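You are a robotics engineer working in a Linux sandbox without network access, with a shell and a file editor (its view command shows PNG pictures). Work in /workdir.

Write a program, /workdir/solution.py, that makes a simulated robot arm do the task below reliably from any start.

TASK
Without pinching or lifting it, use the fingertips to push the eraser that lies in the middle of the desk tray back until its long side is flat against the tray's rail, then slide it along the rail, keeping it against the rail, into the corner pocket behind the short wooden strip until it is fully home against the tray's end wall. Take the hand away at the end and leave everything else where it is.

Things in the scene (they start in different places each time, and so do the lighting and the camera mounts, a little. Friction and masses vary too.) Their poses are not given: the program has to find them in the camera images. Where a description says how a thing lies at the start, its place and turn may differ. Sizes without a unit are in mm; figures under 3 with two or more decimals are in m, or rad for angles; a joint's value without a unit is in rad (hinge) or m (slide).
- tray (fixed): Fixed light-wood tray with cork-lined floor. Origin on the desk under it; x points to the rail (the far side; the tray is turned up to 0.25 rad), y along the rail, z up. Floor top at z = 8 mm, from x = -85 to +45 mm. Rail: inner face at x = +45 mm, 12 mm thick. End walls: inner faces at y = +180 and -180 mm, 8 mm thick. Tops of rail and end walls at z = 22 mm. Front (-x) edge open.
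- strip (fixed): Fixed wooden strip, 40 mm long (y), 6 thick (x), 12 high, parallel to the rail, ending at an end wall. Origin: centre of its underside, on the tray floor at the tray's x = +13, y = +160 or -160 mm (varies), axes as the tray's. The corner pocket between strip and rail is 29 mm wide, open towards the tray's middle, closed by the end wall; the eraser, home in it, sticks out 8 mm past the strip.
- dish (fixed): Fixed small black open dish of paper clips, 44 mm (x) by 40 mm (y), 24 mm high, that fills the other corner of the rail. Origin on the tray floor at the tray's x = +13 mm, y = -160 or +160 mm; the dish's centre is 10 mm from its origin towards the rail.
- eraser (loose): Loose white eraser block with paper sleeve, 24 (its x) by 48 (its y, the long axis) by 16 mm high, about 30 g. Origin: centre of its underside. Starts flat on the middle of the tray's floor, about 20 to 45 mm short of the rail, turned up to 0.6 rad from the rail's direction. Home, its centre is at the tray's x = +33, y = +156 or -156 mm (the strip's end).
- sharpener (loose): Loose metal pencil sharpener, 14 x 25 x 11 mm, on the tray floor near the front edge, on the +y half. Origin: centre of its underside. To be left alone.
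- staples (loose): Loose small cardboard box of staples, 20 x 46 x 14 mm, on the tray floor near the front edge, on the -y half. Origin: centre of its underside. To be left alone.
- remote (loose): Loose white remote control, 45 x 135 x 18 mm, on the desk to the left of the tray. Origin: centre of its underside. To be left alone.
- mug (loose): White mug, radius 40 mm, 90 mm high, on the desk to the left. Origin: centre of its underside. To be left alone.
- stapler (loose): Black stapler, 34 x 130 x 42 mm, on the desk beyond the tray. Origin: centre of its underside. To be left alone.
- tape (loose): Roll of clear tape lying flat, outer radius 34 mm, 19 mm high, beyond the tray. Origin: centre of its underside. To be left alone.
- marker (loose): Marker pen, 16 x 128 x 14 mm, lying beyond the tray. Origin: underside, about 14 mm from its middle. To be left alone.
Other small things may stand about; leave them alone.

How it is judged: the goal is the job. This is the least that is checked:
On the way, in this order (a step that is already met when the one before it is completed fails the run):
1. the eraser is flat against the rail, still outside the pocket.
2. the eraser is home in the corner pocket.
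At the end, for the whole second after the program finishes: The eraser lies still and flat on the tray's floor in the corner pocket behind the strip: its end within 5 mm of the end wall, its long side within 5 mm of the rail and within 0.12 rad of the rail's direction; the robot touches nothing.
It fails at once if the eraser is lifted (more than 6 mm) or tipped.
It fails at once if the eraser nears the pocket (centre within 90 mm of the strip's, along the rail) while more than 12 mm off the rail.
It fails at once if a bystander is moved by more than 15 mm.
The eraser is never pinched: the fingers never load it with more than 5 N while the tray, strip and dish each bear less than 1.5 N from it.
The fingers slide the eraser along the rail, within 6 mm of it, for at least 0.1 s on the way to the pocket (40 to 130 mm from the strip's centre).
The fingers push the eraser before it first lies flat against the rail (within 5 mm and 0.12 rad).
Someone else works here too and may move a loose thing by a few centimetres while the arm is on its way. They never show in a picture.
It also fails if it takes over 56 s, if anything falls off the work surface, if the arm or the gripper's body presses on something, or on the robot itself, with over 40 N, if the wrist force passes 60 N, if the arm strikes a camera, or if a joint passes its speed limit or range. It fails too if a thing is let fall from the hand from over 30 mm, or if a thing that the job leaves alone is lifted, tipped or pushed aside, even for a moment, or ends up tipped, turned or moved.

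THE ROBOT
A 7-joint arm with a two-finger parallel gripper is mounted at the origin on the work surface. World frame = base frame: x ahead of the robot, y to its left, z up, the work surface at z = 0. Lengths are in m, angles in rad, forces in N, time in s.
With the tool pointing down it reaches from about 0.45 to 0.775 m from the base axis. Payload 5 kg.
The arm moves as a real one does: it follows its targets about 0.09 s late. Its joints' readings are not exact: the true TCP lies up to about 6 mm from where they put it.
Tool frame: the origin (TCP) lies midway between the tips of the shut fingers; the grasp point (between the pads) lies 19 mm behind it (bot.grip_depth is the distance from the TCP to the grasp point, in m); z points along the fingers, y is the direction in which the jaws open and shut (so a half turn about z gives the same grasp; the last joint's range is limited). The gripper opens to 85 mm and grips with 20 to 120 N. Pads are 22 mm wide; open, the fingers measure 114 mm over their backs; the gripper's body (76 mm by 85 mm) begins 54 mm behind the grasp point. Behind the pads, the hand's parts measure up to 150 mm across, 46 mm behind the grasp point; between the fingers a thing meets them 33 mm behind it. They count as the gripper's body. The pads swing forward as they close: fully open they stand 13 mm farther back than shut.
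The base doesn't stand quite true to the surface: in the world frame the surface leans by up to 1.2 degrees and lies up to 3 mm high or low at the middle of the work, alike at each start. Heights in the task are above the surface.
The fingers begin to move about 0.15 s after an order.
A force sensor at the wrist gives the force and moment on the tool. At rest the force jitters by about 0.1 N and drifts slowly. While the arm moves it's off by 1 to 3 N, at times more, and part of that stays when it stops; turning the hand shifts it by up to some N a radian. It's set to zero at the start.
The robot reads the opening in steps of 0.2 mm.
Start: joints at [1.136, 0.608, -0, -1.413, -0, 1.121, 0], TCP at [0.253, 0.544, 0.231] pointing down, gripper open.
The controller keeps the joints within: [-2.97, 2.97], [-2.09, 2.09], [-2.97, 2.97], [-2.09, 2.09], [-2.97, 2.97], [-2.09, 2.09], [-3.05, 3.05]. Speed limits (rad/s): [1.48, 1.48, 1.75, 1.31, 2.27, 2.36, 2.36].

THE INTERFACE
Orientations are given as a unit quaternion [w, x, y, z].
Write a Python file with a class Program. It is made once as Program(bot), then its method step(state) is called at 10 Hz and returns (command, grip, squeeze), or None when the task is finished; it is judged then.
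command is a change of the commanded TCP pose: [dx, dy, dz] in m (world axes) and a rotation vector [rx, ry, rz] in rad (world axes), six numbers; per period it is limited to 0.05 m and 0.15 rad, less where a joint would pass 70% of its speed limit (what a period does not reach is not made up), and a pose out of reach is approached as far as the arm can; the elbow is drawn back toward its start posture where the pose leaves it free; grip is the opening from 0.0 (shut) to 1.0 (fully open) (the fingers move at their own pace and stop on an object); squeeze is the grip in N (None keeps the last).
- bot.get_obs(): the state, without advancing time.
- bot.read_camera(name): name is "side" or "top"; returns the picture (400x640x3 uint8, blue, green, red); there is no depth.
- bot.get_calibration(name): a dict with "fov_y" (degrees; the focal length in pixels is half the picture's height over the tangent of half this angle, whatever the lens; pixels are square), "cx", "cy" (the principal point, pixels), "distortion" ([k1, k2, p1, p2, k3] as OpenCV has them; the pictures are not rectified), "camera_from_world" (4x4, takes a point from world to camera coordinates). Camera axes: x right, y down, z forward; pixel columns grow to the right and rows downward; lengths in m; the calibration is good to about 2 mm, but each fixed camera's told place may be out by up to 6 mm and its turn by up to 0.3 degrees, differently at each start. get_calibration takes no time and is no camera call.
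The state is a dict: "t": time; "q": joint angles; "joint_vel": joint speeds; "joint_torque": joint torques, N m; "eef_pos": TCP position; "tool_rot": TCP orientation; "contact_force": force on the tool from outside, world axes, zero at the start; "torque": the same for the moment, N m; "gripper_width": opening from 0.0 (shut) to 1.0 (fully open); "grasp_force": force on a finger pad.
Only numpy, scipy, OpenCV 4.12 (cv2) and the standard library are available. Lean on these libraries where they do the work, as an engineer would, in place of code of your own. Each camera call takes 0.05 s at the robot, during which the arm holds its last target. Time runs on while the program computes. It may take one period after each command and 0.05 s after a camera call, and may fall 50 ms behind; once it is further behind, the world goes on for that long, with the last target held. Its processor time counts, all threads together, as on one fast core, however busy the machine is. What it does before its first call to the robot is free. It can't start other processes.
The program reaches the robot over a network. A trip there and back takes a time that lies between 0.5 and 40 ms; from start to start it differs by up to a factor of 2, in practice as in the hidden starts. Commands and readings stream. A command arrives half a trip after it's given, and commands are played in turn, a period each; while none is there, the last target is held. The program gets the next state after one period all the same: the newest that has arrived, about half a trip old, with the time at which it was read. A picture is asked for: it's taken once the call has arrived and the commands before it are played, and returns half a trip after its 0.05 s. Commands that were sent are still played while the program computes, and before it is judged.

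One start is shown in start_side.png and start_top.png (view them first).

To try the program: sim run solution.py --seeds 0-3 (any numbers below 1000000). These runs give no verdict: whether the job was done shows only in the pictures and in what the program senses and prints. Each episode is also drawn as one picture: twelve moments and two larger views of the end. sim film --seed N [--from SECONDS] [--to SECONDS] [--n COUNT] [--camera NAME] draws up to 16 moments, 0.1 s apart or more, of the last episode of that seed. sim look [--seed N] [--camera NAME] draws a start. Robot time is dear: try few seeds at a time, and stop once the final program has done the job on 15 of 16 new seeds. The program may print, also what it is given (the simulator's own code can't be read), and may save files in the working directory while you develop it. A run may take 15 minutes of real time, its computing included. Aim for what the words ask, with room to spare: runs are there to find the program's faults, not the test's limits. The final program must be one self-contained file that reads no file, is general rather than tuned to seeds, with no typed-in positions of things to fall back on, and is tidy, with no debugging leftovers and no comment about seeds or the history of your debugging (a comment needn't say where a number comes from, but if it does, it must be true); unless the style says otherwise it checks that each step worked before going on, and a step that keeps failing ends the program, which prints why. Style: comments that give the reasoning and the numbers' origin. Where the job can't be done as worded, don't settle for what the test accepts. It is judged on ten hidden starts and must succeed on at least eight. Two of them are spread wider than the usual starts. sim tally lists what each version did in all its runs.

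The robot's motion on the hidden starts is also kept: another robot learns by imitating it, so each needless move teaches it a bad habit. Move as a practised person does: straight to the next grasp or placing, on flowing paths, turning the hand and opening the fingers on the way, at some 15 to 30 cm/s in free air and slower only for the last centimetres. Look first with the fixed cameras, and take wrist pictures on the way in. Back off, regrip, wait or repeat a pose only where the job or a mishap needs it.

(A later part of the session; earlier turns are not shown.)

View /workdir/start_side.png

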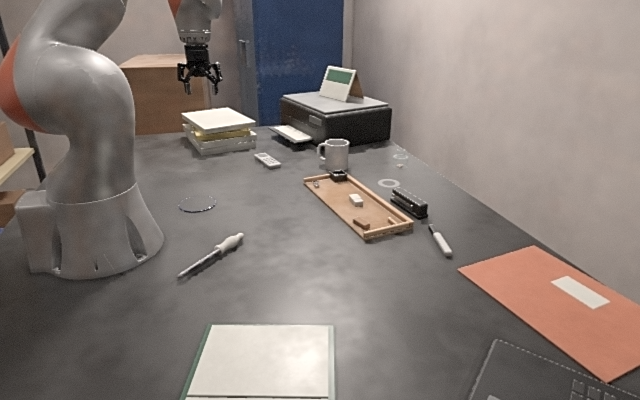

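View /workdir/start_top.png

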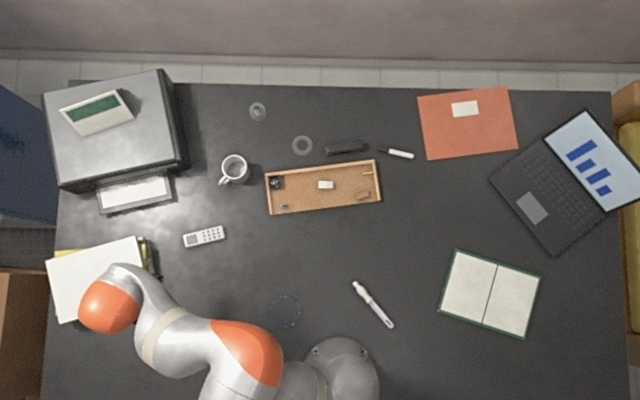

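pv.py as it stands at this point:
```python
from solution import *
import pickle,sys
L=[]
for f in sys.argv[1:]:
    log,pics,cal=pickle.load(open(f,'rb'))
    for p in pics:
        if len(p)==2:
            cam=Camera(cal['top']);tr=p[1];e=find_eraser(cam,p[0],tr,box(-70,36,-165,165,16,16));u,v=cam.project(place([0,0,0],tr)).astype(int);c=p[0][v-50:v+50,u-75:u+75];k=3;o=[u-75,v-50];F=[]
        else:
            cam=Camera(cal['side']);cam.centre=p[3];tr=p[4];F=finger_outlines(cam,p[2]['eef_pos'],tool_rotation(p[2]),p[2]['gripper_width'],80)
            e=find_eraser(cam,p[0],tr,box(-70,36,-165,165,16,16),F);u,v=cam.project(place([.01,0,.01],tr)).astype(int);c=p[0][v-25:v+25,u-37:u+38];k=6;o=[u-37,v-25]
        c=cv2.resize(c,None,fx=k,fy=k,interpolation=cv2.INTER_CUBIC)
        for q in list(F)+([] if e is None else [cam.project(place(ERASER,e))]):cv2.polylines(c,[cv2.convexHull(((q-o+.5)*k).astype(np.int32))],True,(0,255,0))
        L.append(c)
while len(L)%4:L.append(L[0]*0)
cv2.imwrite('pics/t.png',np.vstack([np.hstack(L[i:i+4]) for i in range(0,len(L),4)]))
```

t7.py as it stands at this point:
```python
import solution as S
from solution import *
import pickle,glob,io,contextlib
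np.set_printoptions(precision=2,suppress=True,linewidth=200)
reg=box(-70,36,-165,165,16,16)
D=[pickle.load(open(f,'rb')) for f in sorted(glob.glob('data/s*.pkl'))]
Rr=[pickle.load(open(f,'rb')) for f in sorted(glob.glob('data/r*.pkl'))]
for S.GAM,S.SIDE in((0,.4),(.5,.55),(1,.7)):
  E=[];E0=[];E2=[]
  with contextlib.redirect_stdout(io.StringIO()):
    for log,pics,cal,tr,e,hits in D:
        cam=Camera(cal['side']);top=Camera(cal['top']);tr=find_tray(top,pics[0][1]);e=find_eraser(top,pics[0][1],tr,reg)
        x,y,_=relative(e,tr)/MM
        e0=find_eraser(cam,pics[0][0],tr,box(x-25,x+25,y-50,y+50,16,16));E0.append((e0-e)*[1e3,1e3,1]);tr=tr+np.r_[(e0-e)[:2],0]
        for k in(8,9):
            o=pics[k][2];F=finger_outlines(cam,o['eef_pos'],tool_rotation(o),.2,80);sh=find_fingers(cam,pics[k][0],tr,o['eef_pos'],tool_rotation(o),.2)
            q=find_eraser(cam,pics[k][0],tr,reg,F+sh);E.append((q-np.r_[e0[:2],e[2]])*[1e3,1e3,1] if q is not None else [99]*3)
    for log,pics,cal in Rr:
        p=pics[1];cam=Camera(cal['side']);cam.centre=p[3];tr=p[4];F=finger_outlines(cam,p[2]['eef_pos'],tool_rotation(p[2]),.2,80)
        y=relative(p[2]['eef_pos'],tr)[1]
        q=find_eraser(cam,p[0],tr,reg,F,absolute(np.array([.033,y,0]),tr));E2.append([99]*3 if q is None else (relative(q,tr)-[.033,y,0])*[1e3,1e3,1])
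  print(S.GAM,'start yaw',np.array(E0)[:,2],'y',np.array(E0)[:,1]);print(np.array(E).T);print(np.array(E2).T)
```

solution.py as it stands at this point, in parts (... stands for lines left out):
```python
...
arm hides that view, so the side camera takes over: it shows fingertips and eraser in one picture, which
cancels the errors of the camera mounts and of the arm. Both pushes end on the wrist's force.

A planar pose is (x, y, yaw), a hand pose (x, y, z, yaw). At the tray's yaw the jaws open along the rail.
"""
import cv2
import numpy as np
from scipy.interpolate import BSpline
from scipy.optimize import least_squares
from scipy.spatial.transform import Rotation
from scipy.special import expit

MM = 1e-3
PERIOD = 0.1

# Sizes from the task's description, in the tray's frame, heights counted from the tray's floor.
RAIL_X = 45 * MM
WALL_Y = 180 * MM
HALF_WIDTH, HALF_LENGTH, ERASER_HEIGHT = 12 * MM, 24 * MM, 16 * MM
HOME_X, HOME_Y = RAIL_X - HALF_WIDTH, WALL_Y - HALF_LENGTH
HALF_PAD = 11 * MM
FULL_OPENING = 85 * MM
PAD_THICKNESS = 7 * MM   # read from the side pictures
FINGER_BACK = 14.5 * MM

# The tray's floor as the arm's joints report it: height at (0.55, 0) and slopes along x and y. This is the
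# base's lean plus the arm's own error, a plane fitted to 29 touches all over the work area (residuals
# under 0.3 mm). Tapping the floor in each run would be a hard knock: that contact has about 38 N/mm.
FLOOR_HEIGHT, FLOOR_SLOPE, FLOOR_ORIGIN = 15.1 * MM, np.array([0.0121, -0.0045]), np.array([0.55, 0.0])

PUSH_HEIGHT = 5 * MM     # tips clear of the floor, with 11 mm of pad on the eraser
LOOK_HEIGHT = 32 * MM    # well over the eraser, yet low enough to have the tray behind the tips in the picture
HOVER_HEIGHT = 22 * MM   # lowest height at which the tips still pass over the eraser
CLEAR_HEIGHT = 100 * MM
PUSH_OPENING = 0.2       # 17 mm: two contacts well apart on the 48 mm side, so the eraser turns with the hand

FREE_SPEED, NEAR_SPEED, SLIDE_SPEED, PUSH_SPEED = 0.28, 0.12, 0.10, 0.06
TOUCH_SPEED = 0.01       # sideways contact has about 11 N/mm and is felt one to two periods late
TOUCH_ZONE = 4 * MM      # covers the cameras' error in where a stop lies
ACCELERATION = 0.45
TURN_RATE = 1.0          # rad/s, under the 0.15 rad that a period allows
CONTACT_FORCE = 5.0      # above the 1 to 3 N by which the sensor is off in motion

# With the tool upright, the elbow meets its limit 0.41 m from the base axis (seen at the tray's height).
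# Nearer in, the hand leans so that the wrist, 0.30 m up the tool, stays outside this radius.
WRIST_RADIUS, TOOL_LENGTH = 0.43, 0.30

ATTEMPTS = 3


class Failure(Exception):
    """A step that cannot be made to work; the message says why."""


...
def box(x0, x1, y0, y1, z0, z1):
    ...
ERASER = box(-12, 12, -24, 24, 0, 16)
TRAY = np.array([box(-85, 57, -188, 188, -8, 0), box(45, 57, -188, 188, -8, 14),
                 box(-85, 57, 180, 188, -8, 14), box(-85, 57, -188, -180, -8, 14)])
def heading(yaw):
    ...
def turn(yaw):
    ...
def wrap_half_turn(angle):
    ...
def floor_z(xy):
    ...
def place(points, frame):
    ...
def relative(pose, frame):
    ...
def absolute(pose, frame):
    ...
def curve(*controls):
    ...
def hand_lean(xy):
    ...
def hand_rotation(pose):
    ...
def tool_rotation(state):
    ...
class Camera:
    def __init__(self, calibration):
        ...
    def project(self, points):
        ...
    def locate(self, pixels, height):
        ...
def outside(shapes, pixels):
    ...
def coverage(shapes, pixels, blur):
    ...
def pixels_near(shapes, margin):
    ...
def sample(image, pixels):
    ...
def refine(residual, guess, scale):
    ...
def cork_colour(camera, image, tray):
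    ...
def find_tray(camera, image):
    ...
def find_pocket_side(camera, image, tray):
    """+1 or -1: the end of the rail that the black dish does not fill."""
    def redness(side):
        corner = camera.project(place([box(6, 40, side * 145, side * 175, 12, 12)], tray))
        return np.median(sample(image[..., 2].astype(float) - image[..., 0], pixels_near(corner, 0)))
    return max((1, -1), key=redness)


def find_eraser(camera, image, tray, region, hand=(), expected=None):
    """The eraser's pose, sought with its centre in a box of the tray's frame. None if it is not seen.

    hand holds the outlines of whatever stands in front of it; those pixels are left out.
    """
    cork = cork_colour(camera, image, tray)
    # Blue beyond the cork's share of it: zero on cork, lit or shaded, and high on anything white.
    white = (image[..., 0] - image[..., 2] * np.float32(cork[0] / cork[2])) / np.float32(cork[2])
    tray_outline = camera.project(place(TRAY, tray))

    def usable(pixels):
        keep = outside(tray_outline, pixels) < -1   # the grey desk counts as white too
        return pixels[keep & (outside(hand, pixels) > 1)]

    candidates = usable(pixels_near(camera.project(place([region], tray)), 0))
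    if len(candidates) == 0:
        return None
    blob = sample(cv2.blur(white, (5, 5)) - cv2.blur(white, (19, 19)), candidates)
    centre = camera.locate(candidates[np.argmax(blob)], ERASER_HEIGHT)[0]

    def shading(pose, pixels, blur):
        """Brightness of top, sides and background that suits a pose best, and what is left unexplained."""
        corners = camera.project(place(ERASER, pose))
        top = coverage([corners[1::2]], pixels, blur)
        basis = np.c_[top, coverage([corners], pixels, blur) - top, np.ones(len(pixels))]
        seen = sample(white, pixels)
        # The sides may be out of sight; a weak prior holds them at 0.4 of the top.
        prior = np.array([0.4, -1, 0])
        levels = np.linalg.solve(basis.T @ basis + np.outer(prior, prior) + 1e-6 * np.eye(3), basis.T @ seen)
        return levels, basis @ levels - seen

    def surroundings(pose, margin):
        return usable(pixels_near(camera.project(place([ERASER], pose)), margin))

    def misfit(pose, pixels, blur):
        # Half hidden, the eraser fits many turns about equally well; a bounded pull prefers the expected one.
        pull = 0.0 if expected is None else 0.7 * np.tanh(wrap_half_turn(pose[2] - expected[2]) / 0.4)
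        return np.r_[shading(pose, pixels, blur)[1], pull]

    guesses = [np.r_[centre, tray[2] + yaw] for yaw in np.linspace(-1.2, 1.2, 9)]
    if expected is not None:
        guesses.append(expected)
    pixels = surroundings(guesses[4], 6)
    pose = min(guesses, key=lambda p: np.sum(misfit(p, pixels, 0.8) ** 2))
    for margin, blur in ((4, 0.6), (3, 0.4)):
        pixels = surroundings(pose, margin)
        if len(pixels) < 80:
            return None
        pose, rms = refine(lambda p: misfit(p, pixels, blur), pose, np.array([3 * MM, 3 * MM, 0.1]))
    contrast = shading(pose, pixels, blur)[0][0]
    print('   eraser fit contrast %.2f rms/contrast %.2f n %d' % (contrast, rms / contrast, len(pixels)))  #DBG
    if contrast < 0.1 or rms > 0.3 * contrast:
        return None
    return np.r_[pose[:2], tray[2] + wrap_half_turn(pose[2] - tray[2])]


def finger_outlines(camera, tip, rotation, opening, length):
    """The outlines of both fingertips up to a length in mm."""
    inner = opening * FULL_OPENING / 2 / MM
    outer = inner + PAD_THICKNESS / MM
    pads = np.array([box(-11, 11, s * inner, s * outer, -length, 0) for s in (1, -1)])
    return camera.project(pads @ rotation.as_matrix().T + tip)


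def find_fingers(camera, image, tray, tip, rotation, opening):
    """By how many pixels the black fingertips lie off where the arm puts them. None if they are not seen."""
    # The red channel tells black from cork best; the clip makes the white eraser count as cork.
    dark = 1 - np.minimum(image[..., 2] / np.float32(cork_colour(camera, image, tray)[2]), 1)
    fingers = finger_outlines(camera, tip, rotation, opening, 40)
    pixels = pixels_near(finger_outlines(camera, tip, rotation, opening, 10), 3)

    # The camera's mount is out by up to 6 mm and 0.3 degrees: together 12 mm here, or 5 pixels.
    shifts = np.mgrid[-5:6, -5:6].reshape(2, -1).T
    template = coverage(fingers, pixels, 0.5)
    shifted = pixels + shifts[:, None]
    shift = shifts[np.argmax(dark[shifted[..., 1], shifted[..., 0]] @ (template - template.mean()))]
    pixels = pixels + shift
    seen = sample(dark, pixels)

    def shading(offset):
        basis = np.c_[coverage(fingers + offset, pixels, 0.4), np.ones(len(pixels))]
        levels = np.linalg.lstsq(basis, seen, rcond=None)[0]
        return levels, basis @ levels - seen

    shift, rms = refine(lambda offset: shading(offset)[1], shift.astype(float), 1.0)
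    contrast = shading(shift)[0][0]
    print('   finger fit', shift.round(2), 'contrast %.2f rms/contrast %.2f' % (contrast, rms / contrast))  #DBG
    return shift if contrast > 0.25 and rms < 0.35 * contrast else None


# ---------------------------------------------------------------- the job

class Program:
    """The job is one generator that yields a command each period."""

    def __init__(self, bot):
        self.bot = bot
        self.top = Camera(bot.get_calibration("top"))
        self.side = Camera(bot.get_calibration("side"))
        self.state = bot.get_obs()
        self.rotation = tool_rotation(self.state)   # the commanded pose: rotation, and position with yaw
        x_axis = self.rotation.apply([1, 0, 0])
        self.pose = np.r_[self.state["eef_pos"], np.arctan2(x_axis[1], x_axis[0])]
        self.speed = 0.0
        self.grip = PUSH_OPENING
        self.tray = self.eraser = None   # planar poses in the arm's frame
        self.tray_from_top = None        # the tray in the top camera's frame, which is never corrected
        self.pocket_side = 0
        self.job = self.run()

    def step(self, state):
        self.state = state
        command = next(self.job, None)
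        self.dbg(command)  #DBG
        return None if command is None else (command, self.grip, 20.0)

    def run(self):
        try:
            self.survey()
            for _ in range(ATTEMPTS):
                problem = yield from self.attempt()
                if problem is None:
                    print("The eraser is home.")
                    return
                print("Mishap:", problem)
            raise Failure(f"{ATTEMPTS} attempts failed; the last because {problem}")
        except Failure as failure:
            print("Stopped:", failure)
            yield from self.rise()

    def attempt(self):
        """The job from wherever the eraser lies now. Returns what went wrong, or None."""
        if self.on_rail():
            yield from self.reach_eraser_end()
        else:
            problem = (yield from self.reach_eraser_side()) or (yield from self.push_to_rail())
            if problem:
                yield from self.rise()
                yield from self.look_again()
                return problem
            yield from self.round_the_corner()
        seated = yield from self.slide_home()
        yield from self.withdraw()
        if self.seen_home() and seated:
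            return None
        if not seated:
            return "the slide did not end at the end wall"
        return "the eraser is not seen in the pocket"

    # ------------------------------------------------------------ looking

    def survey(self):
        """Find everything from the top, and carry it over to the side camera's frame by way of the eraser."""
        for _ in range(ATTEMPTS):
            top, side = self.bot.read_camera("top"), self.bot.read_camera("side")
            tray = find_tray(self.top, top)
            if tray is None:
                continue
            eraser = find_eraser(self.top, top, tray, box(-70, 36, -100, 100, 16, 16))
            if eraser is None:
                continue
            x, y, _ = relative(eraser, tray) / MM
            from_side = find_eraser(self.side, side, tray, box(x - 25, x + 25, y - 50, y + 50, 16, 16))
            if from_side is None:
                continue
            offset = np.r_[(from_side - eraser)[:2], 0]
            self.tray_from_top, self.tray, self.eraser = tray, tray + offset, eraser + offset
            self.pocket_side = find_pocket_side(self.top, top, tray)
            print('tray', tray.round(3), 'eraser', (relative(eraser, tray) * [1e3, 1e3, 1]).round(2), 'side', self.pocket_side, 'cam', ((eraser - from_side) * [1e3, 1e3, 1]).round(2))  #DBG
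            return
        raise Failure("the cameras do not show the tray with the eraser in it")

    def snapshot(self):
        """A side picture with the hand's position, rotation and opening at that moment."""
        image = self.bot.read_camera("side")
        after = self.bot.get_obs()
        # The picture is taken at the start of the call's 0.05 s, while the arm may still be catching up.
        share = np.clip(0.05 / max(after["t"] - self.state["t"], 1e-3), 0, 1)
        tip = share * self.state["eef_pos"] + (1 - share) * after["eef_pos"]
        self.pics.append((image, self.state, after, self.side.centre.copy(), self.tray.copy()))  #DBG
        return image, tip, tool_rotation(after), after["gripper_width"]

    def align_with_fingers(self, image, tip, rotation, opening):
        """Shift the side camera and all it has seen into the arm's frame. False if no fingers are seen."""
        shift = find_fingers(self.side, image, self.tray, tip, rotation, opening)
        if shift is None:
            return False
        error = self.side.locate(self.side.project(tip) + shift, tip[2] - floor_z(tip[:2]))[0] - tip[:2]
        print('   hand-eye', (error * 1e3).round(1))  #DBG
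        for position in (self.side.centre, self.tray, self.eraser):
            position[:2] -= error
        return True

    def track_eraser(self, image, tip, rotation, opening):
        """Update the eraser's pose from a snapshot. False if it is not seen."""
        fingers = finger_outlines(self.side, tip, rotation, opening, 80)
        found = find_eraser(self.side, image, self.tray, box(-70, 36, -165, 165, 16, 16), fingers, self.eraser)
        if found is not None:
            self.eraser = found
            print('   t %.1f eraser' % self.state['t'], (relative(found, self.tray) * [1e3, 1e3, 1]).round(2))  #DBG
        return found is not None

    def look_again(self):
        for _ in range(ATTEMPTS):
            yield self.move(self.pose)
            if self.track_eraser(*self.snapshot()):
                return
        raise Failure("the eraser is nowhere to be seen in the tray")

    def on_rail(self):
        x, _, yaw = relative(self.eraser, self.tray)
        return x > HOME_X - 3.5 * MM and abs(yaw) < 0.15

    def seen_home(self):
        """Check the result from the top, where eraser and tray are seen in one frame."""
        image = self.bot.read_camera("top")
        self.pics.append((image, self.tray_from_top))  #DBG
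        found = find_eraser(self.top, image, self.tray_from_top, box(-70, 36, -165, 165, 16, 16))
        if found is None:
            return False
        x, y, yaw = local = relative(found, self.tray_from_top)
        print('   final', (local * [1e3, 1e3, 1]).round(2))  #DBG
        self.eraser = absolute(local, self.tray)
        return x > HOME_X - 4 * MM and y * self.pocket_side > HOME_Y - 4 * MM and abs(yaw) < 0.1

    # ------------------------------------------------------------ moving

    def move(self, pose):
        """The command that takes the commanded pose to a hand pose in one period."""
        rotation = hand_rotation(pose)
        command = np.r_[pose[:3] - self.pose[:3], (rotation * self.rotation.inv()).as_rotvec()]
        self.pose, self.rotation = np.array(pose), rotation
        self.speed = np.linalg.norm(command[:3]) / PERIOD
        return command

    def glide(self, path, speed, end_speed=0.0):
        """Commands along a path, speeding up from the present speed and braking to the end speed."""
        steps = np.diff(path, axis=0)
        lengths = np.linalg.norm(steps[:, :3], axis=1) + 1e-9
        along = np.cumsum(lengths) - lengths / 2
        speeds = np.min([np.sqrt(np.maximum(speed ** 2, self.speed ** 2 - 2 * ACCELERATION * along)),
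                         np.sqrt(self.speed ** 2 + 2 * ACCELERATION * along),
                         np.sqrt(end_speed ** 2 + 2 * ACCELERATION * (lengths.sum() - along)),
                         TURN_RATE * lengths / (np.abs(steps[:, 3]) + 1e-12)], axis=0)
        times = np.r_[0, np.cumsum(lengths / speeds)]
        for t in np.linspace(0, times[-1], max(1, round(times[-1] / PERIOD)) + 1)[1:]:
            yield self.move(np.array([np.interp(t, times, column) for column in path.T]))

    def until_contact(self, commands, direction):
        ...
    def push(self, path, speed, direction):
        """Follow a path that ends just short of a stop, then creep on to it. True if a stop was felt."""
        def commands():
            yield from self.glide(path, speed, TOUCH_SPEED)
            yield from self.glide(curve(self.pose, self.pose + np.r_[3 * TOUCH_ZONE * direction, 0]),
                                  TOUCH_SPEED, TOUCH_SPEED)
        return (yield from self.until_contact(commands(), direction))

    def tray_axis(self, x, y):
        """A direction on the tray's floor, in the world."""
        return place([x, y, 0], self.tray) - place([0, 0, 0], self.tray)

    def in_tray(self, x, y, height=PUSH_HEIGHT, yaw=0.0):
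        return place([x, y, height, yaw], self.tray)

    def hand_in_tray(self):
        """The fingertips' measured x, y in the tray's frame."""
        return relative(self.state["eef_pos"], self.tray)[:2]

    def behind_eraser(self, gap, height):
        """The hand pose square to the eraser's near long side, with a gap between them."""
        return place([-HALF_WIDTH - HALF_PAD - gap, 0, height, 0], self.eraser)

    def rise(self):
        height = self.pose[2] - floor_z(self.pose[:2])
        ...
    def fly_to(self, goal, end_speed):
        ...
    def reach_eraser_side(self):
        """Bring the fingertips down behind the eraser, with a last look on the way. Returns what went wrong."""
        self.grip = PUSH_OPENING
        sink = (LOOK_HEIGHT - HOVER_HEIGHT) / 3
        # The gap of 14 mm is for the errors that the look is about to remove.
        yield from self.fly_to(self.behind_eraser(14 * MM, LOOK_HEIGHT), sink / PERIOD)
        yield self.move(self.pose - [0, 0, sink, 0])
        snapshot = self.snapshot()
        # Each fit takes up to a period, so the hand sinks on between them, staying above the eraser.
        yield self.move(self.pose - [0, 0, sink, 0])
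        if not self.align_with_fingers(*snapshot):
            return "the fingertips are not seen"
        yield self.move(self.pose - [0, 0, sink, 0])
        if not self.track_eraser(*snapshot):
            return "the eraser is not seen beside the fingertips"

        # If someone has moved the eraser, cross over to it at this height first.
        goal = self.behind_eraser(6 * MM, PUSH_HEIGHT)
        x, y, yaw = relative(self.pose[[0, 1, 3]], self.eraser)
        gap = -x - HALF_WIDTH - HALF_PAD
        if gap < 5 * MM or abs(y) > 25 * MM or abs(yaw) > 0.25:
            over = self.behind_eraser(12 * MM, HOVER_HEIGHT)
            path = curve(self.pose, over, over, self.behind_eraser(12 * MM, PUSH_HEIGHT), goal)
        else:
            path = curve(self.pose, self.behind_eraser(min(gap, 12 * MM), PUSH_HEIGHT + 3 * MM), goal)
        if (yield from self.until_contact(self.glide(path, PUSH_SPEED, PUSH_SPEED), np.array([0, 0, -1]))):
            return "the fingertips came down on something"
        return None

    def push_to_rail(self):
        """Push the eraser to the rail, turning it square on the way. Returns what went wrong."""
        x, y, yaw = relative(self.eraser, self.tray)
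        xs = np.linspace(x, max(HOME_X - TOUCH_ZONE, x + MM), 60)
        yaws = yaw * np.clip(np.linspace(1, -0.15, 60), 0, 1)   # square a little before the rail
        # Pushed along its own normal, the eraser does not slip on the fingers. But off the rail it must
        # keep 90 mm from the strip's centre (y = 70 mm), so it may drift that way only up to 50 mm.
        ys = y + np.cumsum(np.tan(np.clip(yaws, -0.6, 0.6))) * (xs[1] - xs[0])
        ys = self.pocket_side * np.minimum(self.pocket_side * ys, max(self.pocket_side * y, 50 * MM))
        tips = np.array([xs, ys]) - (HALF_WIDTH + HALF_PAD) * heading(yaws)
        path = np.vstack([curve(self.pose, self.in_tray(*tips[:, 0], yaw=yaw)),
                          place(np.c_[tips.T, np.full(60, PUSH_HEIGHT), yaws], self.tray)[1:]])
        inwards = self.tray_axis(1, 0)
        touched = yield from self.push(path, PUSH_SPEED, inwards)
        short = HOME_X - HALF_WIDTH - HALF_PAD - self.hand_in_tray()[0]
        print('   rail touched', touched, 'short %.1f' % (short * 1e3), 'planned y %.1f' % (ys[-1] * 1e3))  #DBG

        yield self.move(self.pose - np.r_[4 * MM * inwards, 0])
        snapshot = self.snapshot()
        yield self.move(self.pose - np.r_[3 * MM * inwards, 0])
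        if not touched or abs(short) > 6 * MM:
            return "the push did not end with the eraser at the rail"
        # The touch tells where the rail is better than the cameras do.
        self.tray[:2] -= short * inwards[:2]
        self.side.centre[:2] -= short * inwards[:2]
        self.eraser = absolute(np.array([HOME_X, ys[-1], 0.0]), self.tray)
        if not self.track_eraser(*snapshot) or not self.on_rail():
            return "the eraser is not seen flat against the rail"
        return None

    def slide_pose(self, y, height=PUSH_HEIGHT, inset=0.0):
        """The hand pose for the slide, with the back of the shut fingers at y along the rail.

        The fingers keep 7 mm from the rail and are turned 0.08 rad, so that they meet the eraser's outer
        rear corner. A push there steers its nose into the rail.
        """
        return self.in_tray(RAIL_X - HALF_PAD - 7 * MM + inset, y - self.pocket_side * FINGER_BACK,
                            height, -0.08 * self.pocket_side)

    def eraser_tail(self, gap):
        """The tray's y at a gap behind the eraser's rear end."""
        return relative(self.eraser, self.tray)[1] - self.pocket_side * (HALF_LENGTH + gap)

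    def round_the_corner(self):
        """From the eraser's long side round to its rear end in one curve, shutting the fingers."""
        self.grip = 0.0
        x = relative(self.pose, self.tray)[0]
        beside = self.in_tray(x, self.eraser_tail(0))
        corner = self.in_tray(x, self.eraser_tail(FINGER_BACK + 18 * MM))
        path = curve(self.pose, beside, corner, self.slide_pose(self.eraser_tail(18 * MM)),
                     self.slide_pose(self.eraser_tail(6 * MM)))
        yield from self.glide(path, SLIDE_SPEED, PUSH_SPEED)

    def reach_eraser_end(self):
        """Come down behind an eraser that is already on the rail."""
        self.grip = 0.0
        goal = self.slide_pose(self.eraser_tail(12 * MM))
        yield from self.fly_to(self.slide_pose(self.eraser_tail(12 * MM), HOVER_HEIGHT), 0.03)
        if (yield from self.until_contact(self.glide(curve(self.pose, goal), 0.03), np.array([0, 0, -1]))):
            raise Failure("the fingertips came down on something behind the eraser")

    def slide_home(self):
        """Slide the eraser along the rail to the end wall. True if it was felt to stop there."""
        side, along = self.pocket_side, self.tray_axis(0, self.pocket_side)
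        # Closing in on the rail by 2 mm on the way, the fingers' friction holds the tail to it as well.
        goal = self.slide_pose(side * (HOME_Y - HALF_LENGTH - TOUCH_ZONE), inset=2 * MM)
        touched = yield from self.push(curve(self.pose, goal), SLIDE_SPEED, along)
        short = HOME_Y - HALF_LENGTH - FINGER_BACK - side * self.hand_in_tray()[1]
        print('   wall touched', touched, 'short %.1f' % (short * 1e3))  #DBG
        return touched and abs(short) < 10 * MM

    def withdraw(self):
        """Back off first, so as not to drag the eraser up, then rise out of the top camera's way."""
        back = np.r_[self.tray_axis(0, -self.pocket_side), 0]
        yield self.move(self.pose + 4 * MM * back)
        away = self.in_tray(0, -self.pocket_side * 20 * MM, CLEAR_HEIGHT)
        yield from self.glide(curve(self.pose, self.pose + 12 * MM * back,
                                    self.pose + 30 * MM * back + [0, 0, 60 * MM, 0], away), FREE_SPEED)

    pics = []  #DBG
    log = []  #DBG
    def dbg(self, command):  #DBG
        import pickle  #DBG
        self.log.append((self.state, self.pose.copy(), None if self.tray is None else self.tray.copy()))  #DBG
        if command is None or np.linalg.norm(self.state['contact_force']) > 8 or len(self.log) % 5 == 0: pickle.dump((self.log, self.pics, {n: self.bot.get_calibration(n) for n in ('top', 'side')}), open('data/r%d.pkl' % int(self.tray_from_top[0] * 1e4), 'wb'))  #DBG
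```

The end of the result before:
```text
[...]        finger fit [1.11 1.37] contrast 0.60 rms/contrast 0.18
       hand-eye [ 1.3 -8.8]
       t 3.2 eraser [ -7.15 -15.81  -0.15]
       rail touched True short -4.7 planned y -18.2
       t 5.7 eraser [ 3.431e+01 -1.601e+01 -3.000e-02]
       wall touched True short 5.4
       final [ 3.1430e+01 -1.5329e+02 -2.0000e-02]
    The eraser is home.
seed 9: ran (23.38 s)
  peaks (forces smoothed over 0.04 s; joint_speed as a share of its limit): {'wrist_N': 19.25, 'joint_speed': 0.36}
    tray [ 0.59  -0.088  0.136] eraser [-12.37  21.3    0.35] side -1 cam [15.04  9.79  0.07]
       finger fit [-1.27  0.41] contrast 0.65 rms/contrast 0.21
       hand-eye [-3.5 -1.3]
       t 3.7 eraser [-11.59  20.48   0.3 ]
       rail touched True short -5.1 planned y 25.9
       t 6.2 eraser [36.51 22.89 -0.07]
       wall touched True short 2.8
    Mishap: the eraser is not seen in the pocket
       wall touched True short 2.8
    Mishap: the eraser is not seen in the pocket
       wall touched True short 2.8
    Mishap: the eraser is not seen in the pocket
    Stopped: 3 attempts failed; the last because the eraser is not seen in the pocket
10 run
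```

```bash
cd /workdir; sed -i 's/for p in pics:/for p in pics[:3]:/; s/%4/%3/; s/i+4/i+3/; s/len(L),4/len(L),3/' pv.py; python3 pv.py data/r449* data/r445* data/r44[0]* data/r439* data/r58* data/r590* 2>&1 | tail -20; ls data/r*
```

```text
   eraser fit contrast 0.26 rms/contrast 0.12 n 339
   eraser fit contrast 0.21 rms/contrast 0.11 n 220
   eraser fit contrast 0.23 rms/contrast 0.35 n 271
   eraser fit contrast 0.27 rms/contrast 0.14 n 261
   eraser fit contrast 0.22 rms/contrast 0.19 n 145
   eraser fit contrast 0.29 rms/contrast 0.15 n 236
Traceback (most recent call last):
  File "/workdir/pv.py", line 5, in <module>
    log,pics,cal=pickle.load(open(f,'rb'))
                             ~~~~^^^^^^^^
FileNotFoundError: [Errno 2] No such file or directory: 'data/r44[0]*'
data/r4398.pkl
data/r4453.pkl
data/r4493.pkl
data/r4697.pkl
data/r5317.pkl
data/r5903.pkl
data/r5915.pkl
data/r6026.pkl
data/r6224.pkl
data/r6346.pkl
```

```bash
cd /workdir; python3 pv.py data/r4493* data/r4453* data/r4398* data/r5903* 2>&1 | tail -20
```

View /workdir/pics/t.png

```text
   eraser fit contrast 0.26 rms/contrast 0.12 n 339
   eraser fit contrast 0.21 rms/contrast 0.11 n 220
   eraser fit contrast 0.23 rms/contrast 0.35 n 271
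   eraser fit contrast 0.27 rms/contrast 0.14 n 261
   eraser fit contrast 0.22 rms/contrast 0.19 n 145
   eraser fit contrast 0.29 rms/contrast 0.15 n 236
   eraser fit contrast 0.32 rms/contrast 0.10 n 260
   eraser fit contrast 0.16 rms/contrast 0.27 n 172
   eraser fit contrast 0.26 rms/contrast 0.30 n 256
   eraser fit contrast 0.27 rms/contrast 0.10 n 311
   eraser fit contrast 0.19 rms/contrast 0.20 n 122
   eraser fit contrast 0.09 rms/contrast 0.79 n 273
```

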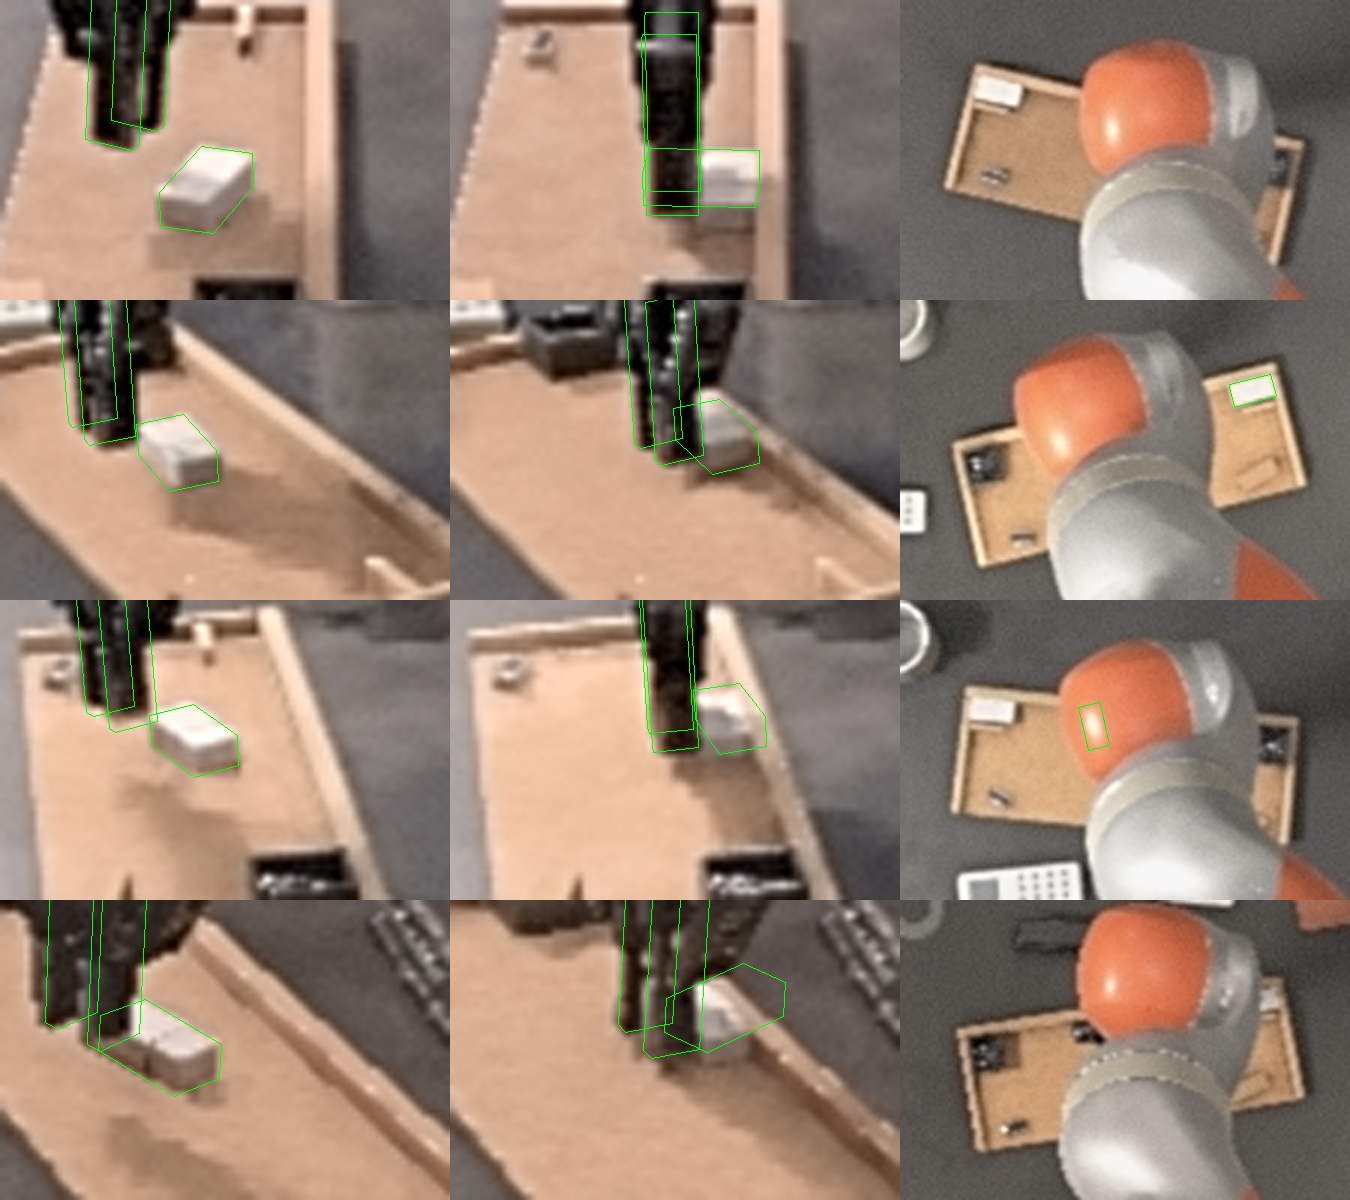

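```bash
cd /workdir; python3 - <<'E'
s=open('solution.py').read()
def sub(a,b,new):
    global s
    i=s.index(a);j=s.index(b,i);s=s[:i]+new+s[j:]
def rep(a,b):
    global s
    assert a in s,a
    s=s.replace(a,b)
sub("PAD_THICKNESS = 7","\n# The tray's floor as",'''PAD_THICKNESS = 7 * MM   # as the pads look in the side pictures

# From ten slides to the end wall, five each way: how far the back of the shut fingers lies from the TCP,
# and how far above the TCP their dark outline ends in a picture.
FINGER_BACK = 13.5 * MM
OUTLINE_SHORTFALL = 2.7 * MM
''')
sub("FREE_SPEED, NEAR_SPEED","\n# With the tool upright",'''FREE_SPEED, SLIDE_SPEED, PUSH_SPEED = 0.28, 0.12, 0.07
ACCELERATION = 0.45
TURN_RATE = 1.0          # rad/s, under the 0.15 rad that a period allows

# Sideways contact has about 11 N/mm and is felt one to two periods late, so a stop is met at a creep.
TOUCH_SPEED = 0.01
TOUCH_ZONE = 4 * MM      # the creep starts this far before the stop, whose place scatters by about 2 mm
TOUCH_TAPER = 3.0        # 1/s: speed allowed per distance to the creep, in case the stop comes earlier still
TOUCH_TOLERANCE = 8 * MM   # a stop farther than this from its expected place is something else
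# The force sensor is off by 1 to 3 N in motion, at times more: contact is 4 N at rest and 8 N at 0.1 m/s.
CONTACT_FORCE, CONTACT_FORCE_PER_SPEED = 4.0, 40.0
''')
rep("from scipy.interpolate","from scipy.interpolate")
sub("def find_eraser(","def finger_outlines",'''class EraserView:
    """One picture prepared for finding the eraser. hand holds the outlines of what stands in front of it."""

    def __init__(self, camera, image, tray, hand=()):
        self.camera, self.tray, self.hand = camera, tray, hand
        cork = cork_colour(camera, image, tray).astype(np.float32)
        # Blue beyond the cork's share of it: zero on cork, lit or shaded, and high on anything white.
        self.white = (image[..., 0] - image[..., 2] * (cork[0] / cork[2])) / cork[2]
        self.tray_outline = camera.project(place(TRAY, tray))

    def pixels(self, corners, margin):
        """The pixels on and around a box, less the hand and the grey desk, which counts as white too."""
        pixels = pixels_near(self.camera.project([corners]), margin)
        return pixels[(outside(self.tray_outline, pixels) < -1) & (outside(self.hand, pixels) > 1)]

    def shading(self, pose, pixels, blur):
        """Fit the brightness of top, sides and background to a pose. Gives the top's and the residuals."""
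        corners = self.camera.project(place(ERASER, pose))
        top = coverage([corners[1::2]], pixels, blur)
        basis = np.c_[top, coverage([corners], pixels, blur) - top, np.ones(len(pixels))]
        seen = sample(self.white, pixels)
        prior = np.array([0.4, -1, 0])   # the sides may be out of sight; this holds them at 0.4 of the top
        levels = np.linalg.solve(basis.T @ basis + np.outer(prior, prior) + 1e-3 * np.eye(3), basis.T @ seen)
        return levels[0], basis @ levels - seen

    def shows(self, pose):
        """Whether the picture bears a pose out. True poses have a contrast of about 0.2 to 0.45."""
        pixels = self.pixels(place(ERASER, pose), 3)
        if len(pixels) < MIN_PIXELS:
            return False
        contrast, residuals = self.shading(pose, pixels, 0.5)
        print('   eraser fit contrast %.2f rms/contrast %.2f n %d' % (contrast, np.std(residuals) / contrast, len(pixels)))  #DBG
        return contrast > 0.1 and np.std(residuals) < 0.35 * contrast

    def find(self, region, expected=None):
        """The eraser's pose, sought with its top in a box of the tray's frame. None if it is not seen."""
        pixels = self.pixels(place(region, self.tray), 0)
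        if len(pixels) == 0:
            return None
        blob = sample(cv2.blur(self.white, (5, 5)) - cv2.blur(self.white, (19, 19)), pixels)
        centre = self.camera.locate(pixels[np.argmax(blob)], ERASER_HEIGHT)[0]

        def misfit(pose, pixels, blur):
            # Half hidden, the eraser fits many turns about equally; a bounded pull prefers the expected one.
            pull = 0.0 if expected is None else 0.7 * np.tanh(wrap_half_turn(pose[2] - expected[2]) / 0.4)
            return np.r_[self.shading(pose, pixels, blur)[1], pull]

        guesses = [np.r_[centre, self.tray[2] + yaw] for yaw in np.linspace(-1.2, 1.2, 9)]
        if expected is not None:
            guesses.append(expected)
        pixels = self.pixels(place(ERASER, np.r_[centre, self.tray[2]]), 6)
        pose = min(guesses, key=lambda p: np.sum(misfit(p, pixels, 0.8) ** 2))
        for margin, blur in ((4, 0.6), (3, 0.4)):
            pixels = self.pixels(place(ERASER, pose), margin)
            if len(pixels) < MIN_PIXELS:
                return None
            pose = refine(lambda p: misfit(p, pixels, blur), pose, np.array([3 * MM, 3 * MM, 0.1]))[0]
        pose[2] = self.tray[2] + wrap_half_turn(pose[2] - self.tray[2])
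        return pose if self.shows(pose) else None

    def find_on_rail(self, y):
        """The pose of an eraser flat on the rail within 40 mm of the tray's y. None if it is not seen.

        Beside the fingers too little of it shows for a free fit, so only its place along the rail is sought.
        """
        pixels = self.pixels(place(box(21, 45, y / MM - 64, y / MM + 64, 0, 16), self.tray), 2)
        poses = [absolute(np.array([HOME_X, y + step * MM, 0]), self.tray) for step in range(-40, 41, 2)]
        fits = [self.shading(pose, pixels, 0.5) for pose in poses]
        pose = poses[np.argmin([residuals @ residuals if contrast > 0 else np.inf for contrast, residuals in fits])]
        return pose if self.shows(pose) else None


''')
rep("ATTEMPTS = 3","MIN_PIXELS = 60          # the eraser with a 3 pixel border covers about 300\nATTEMPTS = 3")
rep("s * outer, -length, 0)","s * outer, -length, -OUTLINE_SHORTFALL / MM)")
rep("    pads = np.array([box(-11, 11, s * inner, s * outer, -length, -OUTLINE_SHORTFALL / MM) for s in (1, -1)])","    pads = np.array([box(-11, 11, s * inner, s * outer, -length, -OUTLINE_SHORTFALL / MM) for s in (1, -1)])")
rep("rotation, opening, 10), 3)","rotation, opening, 13), 3)")
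rep("rms < 0.35 * contrast else None","rms < 0.45 * contrast else None")
rep("12 mm here, or 5 pixels.\n    shifts = np.mgrid[-5:6, -5:6]","12 mm here, or 5 pixels.\n    shifts = np.mgrid[-5:6, -5:6]")
rep("        self.pocket_side = 0\n","        self.pocket_side = 0\n        self.aligned = False             # whether the side camera has been set right on the fingertips\n")
sub("    def attempt(self):","    # ------------------------------------------------------------ looking",'''    def attempt(self):
        """The job from wherever the eraser lies now. Returns what went wrong, or None."""
        if self.aligned and self.on_rail():
            steps = (self.reach_eraser_end, self.slide_home, self.withdraw)
        else:
            steps = (self.reach_eraser_side, self.push_to_rail, self.round_the_corner,
                     self.slide_home, self.withdraw)
        for step in steps:
            problem = yield from step()
            if problem:
                return problem
        return None

''')
rep('''            for _ in range(ATTEMPTS):
                problem = yield from self.attempt()''','''            for count in range(ATTEMPTS):
                if count:
                    yield from self.rise()
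                    yield from self.look_again()
                problem = yield from self.attempt()''')
rep("find_eraser(self.top, top, tray, box(-70, 36, -100, 100, 16, 16))","EraserView(self.top, top, tray).find(box(-70, 36, -100, 100, 16, 16))")
rep("find_eraser(self.side, side, tray, box(x - 25, x + 25, y - 50, y + 50, 16, 16))","EraserView(self.side, side, tray).find(box(x - 25, x + 25, y - 50, y + 50, 16, 16))")
rep("            position[:2] -= error\n        return True","            position[:2] -= error\n        self.aligned = True\n        return True")
sub("    def track_eraser(","    # ------------------------------------------------------------ moving",'''    def side_view(self, image, tip, rotation, opening):
        return EraserView(self.side, image, self.tray, finger_outlines(self.side, tip, rotation, opening, 80))

    def track_eraser(self, snapshot):
        """Update the eraser's pose from a snapshot. False if it is not seen."""
        found = self.side_view(*snapshot).find(box(-70, 36, -165, 165, 16, 16), self.eraser)
        if found is not None:
            self.eraser = found
            print('   t %.1f eraser' % self.state['t'], (relative(found, self.tray) * [1e3, 1e3, 1]).round(2))  #DBG
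        return found is not None

    def look_again(self):
        for _ in range(ATTEMPTS):
            yield self.move(self.pose)
            if self.track_eraser(self.snapshot()):
                return
        raise Failure("the eraser is nowhere to be seen in the tray")

    def on_rail(self):
        x, _, yaw = relative(self.eraser, self.tray)
        return x > HOME_X - 3.5 * MM and abs(yaw) < 0.15

    def seen_home(self):
        """Check the result from the top, where eraser and tray are seen in one frame."""
        image, side = self.bot.read_camera("top"), self.pocket_side
        self.pics.append((image, self.tray_from_top))  #DBG
        found = EraserView(self.top, image, self.tray_from_top).find(box(25, 40, side * 140, side * 170, 16, 16))
        if found is None:
            return False
        x, y, yaw = relative(found, self.tray_from_top)
        print('   final %.1f %.1f %.3f' % (x * 1e3, y * 1e3, yaw))  #DBG
        return x > HOME_X - 4.5 * MM and side * y > HOME_Y - 4.5 * MM and abs(yaw) < 0.1

''')
sub("    def glide(","    def tray_axis",'''    def glide(self, path, speed, end_speed=0.0, taper=None):
        """Commands along a path, from the present speed to the end speed, easing off in tight bends."""
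        steps = np.diff(path, axis=0)
        lengths = np.linalg.norm(steps[:, :3], axis=1) + 1e-9
        along = np.cumsum(lengths) - lengths / 2
        to_go = lengths.sum() - along
        bends = np.linalg.norm(np.gradient(steps[:, :3] / lengths[:, None], along, axis=0), axis=1)
        limits = np.clip(np.sqrt(ACCELERATION / (bends + 1e-9)), 3 * TOUCH_SPEED, max(speed, 3 * TOUCH_SPEED))
        limits = np.minimum(limits, TURN_RATE * lengths / (np.abs(steps[:, 3]) + 1e-12))
        if taper:
            limits = np.minimum(limits, end_speed + taper * to_go)
        # Each limit, and the speed at either end, bounds the speed elsewhere by way of the acceleration.
        places, limits = np.r_[0, along, lengths.sum()], np.r_[self.speed, limits, end_speed]
        speeds = np.sqrt(np.min(limits ** 2 + 2 * ACCELERATION * np.abs(along[:, None] - places), axis=1))
        times = np.r_[0, np.cumsum(lengths / speeds)]
        for t in np.linspace(0, times[-1], max(1, round(times[-1] / PERIOD)) + 1)[1:]:
            yield self.move(np.array([np.interp(t, times, column) for column in path.T]))

    def until_contact(self, commands, direction):
        """Play commands until something resists along a direction, then ease off it at once.

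        Gives the fingertips' x, y in the tray's frame at the contact, or None if there was none.
        """
        forces = []
        while True:
            forces.append(-self.state["contact_force"] @ direction)
            # The sensor's offset wanders, so the force is taken against its median over the last 1.2 s.
            if forces[-1] - np.median(forces[-12:]) > CONTACT_FORCE + CONTACT_FORCE_PER_SPEED * self.speed:
                tip = self.state["eef_pos"]
                yield self.move(np.r_[tip - 3 * MM * direction, self.pose[3]])
                self.speed = 0.0
                return relative(tip, self.tray)[:2]
            command = next(commands, None)
            if command is None:
                return None
            yield command

    def push(self, path, speed, direction):
        """Follow a path that ends just short of a stop and creep on to it. Gives what until_contact does."""
        def commands():
            yield from self.glide(path, speed, TOUCH_SPEED, TOUCH_TAPER)
            for _ in range(round((TOUCH_ZONE + TOUCH_TOLERANCE) / (TOUCH_SPEED * PERIOD)) + 2):
                yield self.move(self.pose + np.r_[TOUCH_SPEED * PERIOD * direction, 0])
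        return (yield from self.until_contact(commands(), direction))

''')
sub("    def hand_in_tray","    def behind_eraser","")
rep("if not self.align_with_fingers(*snapshot):","if not (self.aligned or self.align_with_fingers(*snapshot)):")
rep("if not self.track_eraser(*snapshot):\n            return \"the eraser is not seen beside","if not self.track_eraser(snapshot):\n            return \"the eraser is not seen beside")
rep('''        if (yield from self.until_contact(self.glide(path, PUSH_SPEED, PUSH_SPEED), np.array([0, 0, -1]))):
            return "the fingertips came down on something"
        return None
''','''        contact = yield from self.until_contact(self.glide(path, PUSH_SPEED, PUSH_SPEED), DOWN)
        return None if contact is None else "the fingertips came down on something"
''')
rep("PERIOD = 0.1\n","PERIOD = 0.1\nDOWN = np.array([0.0, 0.0, -1.0])\n")
sub("        touched = yield from self.push(path, PUSH_SPEED","    def slide_pose",'''        contact = yield from self.push(path, PUSH_SPEED, inwards)
        snapshot = self.snapshot()
        yield self.move(self.pose - np.r_[3 * MM * inwards, 0])
        if contact is None:
            return "the push did not meet the rail"
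        beyond = contact[0] - (HOME_X - HALF_WIDTH - HALF_PAD)
        print('   rail beyond %.1f' % (beyond * 1e3), 'planned y %.1f' % (ys[-1] * 1e3))  #DBG
        if abs(beyond) > TOUCH_TOLERANCE:
            return "the push did not stop one eraser's width from the rail"

        # The picture stays true to the tray as the cameras saw it, but the touch tells the arm where that is.
        found = self.side_view(*snapshot).find_on_rail(ys[-1])
        for position in (self.side.centre, self.tray):
            position[:2] += beyond * inwards[:2]
        self.eraser = absolute(np.array([HOME_X, ys[-1], 0.0]), self.tray)
        if found is None:
            return "the eraser is not seen flat against the rail"
        # Half hidden, it is placed better by the push than by the picture, unless it has clearly slipped.
        seen = relative(found, self.tray)[1]
        print('   seen y %.1f' % (seen * 1e3))  #DBG
        if abs(seen - ys[-1]) > 6 * MM:
            self.eraser = absolute(np.array([HOME_X, seen, 0.0]), self.tray)
        return None

''')
sub("    def round_the_corner","    pics = []",'''    def round_the_corner(self):
        """From the eraser's long side round to its rear end in one curve. Returns what went wrong."""
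        self.grip = 0.0
        x = relative(self.pose, self.tray)[0] - 2 * MM
        wide = self.eraser_tail(CORNER_GAP)
        path = curve(self.pose, self.in_tray(x, self.eraser_tail(5 * MM)),
                     self.in_tray(x, wide - self.pocket_side * FINGER_BACK),
                     self.slide_pose(wide), self.slide_pose(self.eraser_tail(6 * MM)))
        contact = yield from self.until_contact(self.glide(path, SLIDE_SPEED, PUSH_SPEED), self.tray_axis(1, 0))
        return None if contact is None else "the fingers caught on the way round the eraser"

    def reach_eraser_end(self):
        """Come down behind an eraser that is already on the rail. Returns what went wrong."""
        self.grip = 0.0
        y, speed = self.eraser_tail(12 * MM), 3 * TOUCH_SPEED
        yield from self.fly_to(self.slide_pose(y, HOVER_HEIGHT), speed)
        contact = yield from self.until_contact(self.glide(curve(self.pose, self.slide_pose(y)), speed), DOWN)
        return None if contact is None else "the fingertips came down on something"

    def slide_home(self):
        """Slide the eraser along the rail to the end wall. Returns what went wrong."""
        side, along = self.pocket_side, self.tray_axis(0, self.pocket_side)
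        # Closing in on the rail by 2 mm on the way, the fingers' friction holds the tail to it as well.
        goal = self.slide_pose(side * (HOME_Y - HALF_LENGTH - TOUCH_ZONE), inset=2 * MM)
        contact = yield from self.push(curve(self.pose, goal), SLIDE_SPEED, along)
        if contact is None:
            return "the slide did not meet the end wall"
        beyond = side * contact[1] - (HOME_Y - HALF_LENGTH - FINGER_BACK)
        print('   wall beyond %.1f' % (beyond * 1e3))  #DBG
        self.eraser = absolute(np.array([HOME_X, side * (HOME_Y + beyond), 0.0]), self.tray)
        return None if beyond > -TOUCH_TOLERANCE else "the slide stopped short of the end wall"

    def withdraw(self):
        """Take the hand away, backwards first so as not to drag the eraser up. Returns what went wrong."""
        # For the last look the wrist, 0.5 m up, must appear over the tray's middle from the top camera.
        wrist = self.top.locate(self.top.project(place([0, -self.pocket_side * 10 * MM, 0], self.tray)), 0.5)[0]
        away = self.in_tray(0, relative(np.r_[wrist, 0], self.tray)[1], CLEAR_HEIGHT)
        back = np.r_[self.tray_axis(0, -self.pocket_side), 0]
        yield from self.glide(curve(self.pose, self.pose + 12 * MM * back,
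                                    self.pose + 30 * MM * back + [0, 0, 60 * MM, 0], away), FREE_SPEED)
        return None if self.seen_home() else "the eraser is not seen home in the pocket"

''')
rep("CLEAR_HEIGHT = 100 * MM\n","CLEAR_HEIGHT = 100 * MM\nCORNER_GAP = 20 * MM     # sets the curve round the eraser's end\n")
open('solution.py','w').write(s)
E
cat > t8.py <<'E'
from solution import *
import pickle,glob,time
# clearance of the corner curve
P=Program.__new__(Program);P.tray=np.array([.55,0,0]);P.eraser=absolute(np.array([.033,0,0]),P.tray);P.pocket_side=1;P.pose=P.in_tray(.0045,0);P.speed=.03;P.rotation=hand_rotation(P.pose);P.state={'contact_force':np.zeros(3)}
for c in P.round_the_corner():
    x,y,_=relative(P.pose,P.tray)*1e3;print('%.1f %.1f gapx %.1f gapy %.1f v %.0f'%(x,y,10-x,-24-13.5-y,P.speed*1e3))
for f in sorted(glob.glob('data/r*.pkl')):
    log,pics,cal=pickle.load(open(f,'rb'))
    p=pics[1];cam=Camera(cal['side']);cam.centre=p[3].copy();tr=p[4];F=finger_outlines(cam,p[2]['eef_pos']+[0,0,-.0027],tool_rotation(p[2]),.2,80)
    y=relative(p[2]['eef_pos'],tr)[1];t=time.process_time()
    q=EraserView(cam,p[0],tr,F).find_on_rail(y);print(f,None if q is None else (relative(q,tr)[1]-y)*1e3,time.process_time()-t)
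E
python3 t8.py
```

```text
4.1 -5.4 gapx 5.9 gapy -32.1 v 54
3.6 -15.4 gapx 6.4 gapy -22.1 v 100
3.3 -27.5 gapx 6.7 gapy -10.0 v 122
4.2 -39.7 gapx 5.8 gapy 2.2 v 122
7.7 -49.2 gapx 2.3 gapy 11.7 v 102
13.9 -54.2 gapx -3.9 gapy 16.7 v 79
20.6 -54.7 gapx -10.6 gapy 17.2 v 68
25.3 -51.0 gapx -15.3 gapy 13.5 v 60
27.0 -43.5 gapx -17.0 gapy 6.0 v 77
   eraser fit contrast 0.16 rms/contrast 0.30 n 177
data/r4398.pkl 10.000000000000009 0.0264174989999999
   eraser fit contrast 0.21 rms/contrast 0.24 n 155
data/r4453.pkl -8.0 0.025879298999999856
   eraser fit contrast 0.20 rms/contrast 0.19 n 255
data/r4493.pkl 2.000000000000009 0.023854800000000065
   eraser fit contrast 0.16 rms/contrast 0.20 n 143
data/r4697.pkl 6.0 0.023939409999999883
   eraser fit contrast 0.24 rms/contrast 0.16 n 213
data/r5317.pkl -2.0000000000000018 0.02345102999999993
   eraser fit contrast 0.26 rms/contrast 0.19 n 131
data/r5903.pkl 9.999999999999995 0.024399781000000065
   eraser fit contrast 0.33 rms/contrast 0.21 n 212
data/r5915.pkl -5.9999999999999964 0.03653847999999993
   eraser fit contrast 0.31 rms/contrast 0.20 n 183
data/r6026.pkl 2.000000000000009 0.026882179000000006
   eraser fit contrast 0.27 rms/contrast 0.19 n 200
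data/r6224.pkl -1.0408340855860843e-14 0.022476119999999877
   eraser fit contrast 0.29 rms/contrast 0.18 n 195
data/r6346.pkl -2.000000000000006 0.022917191000000114
```

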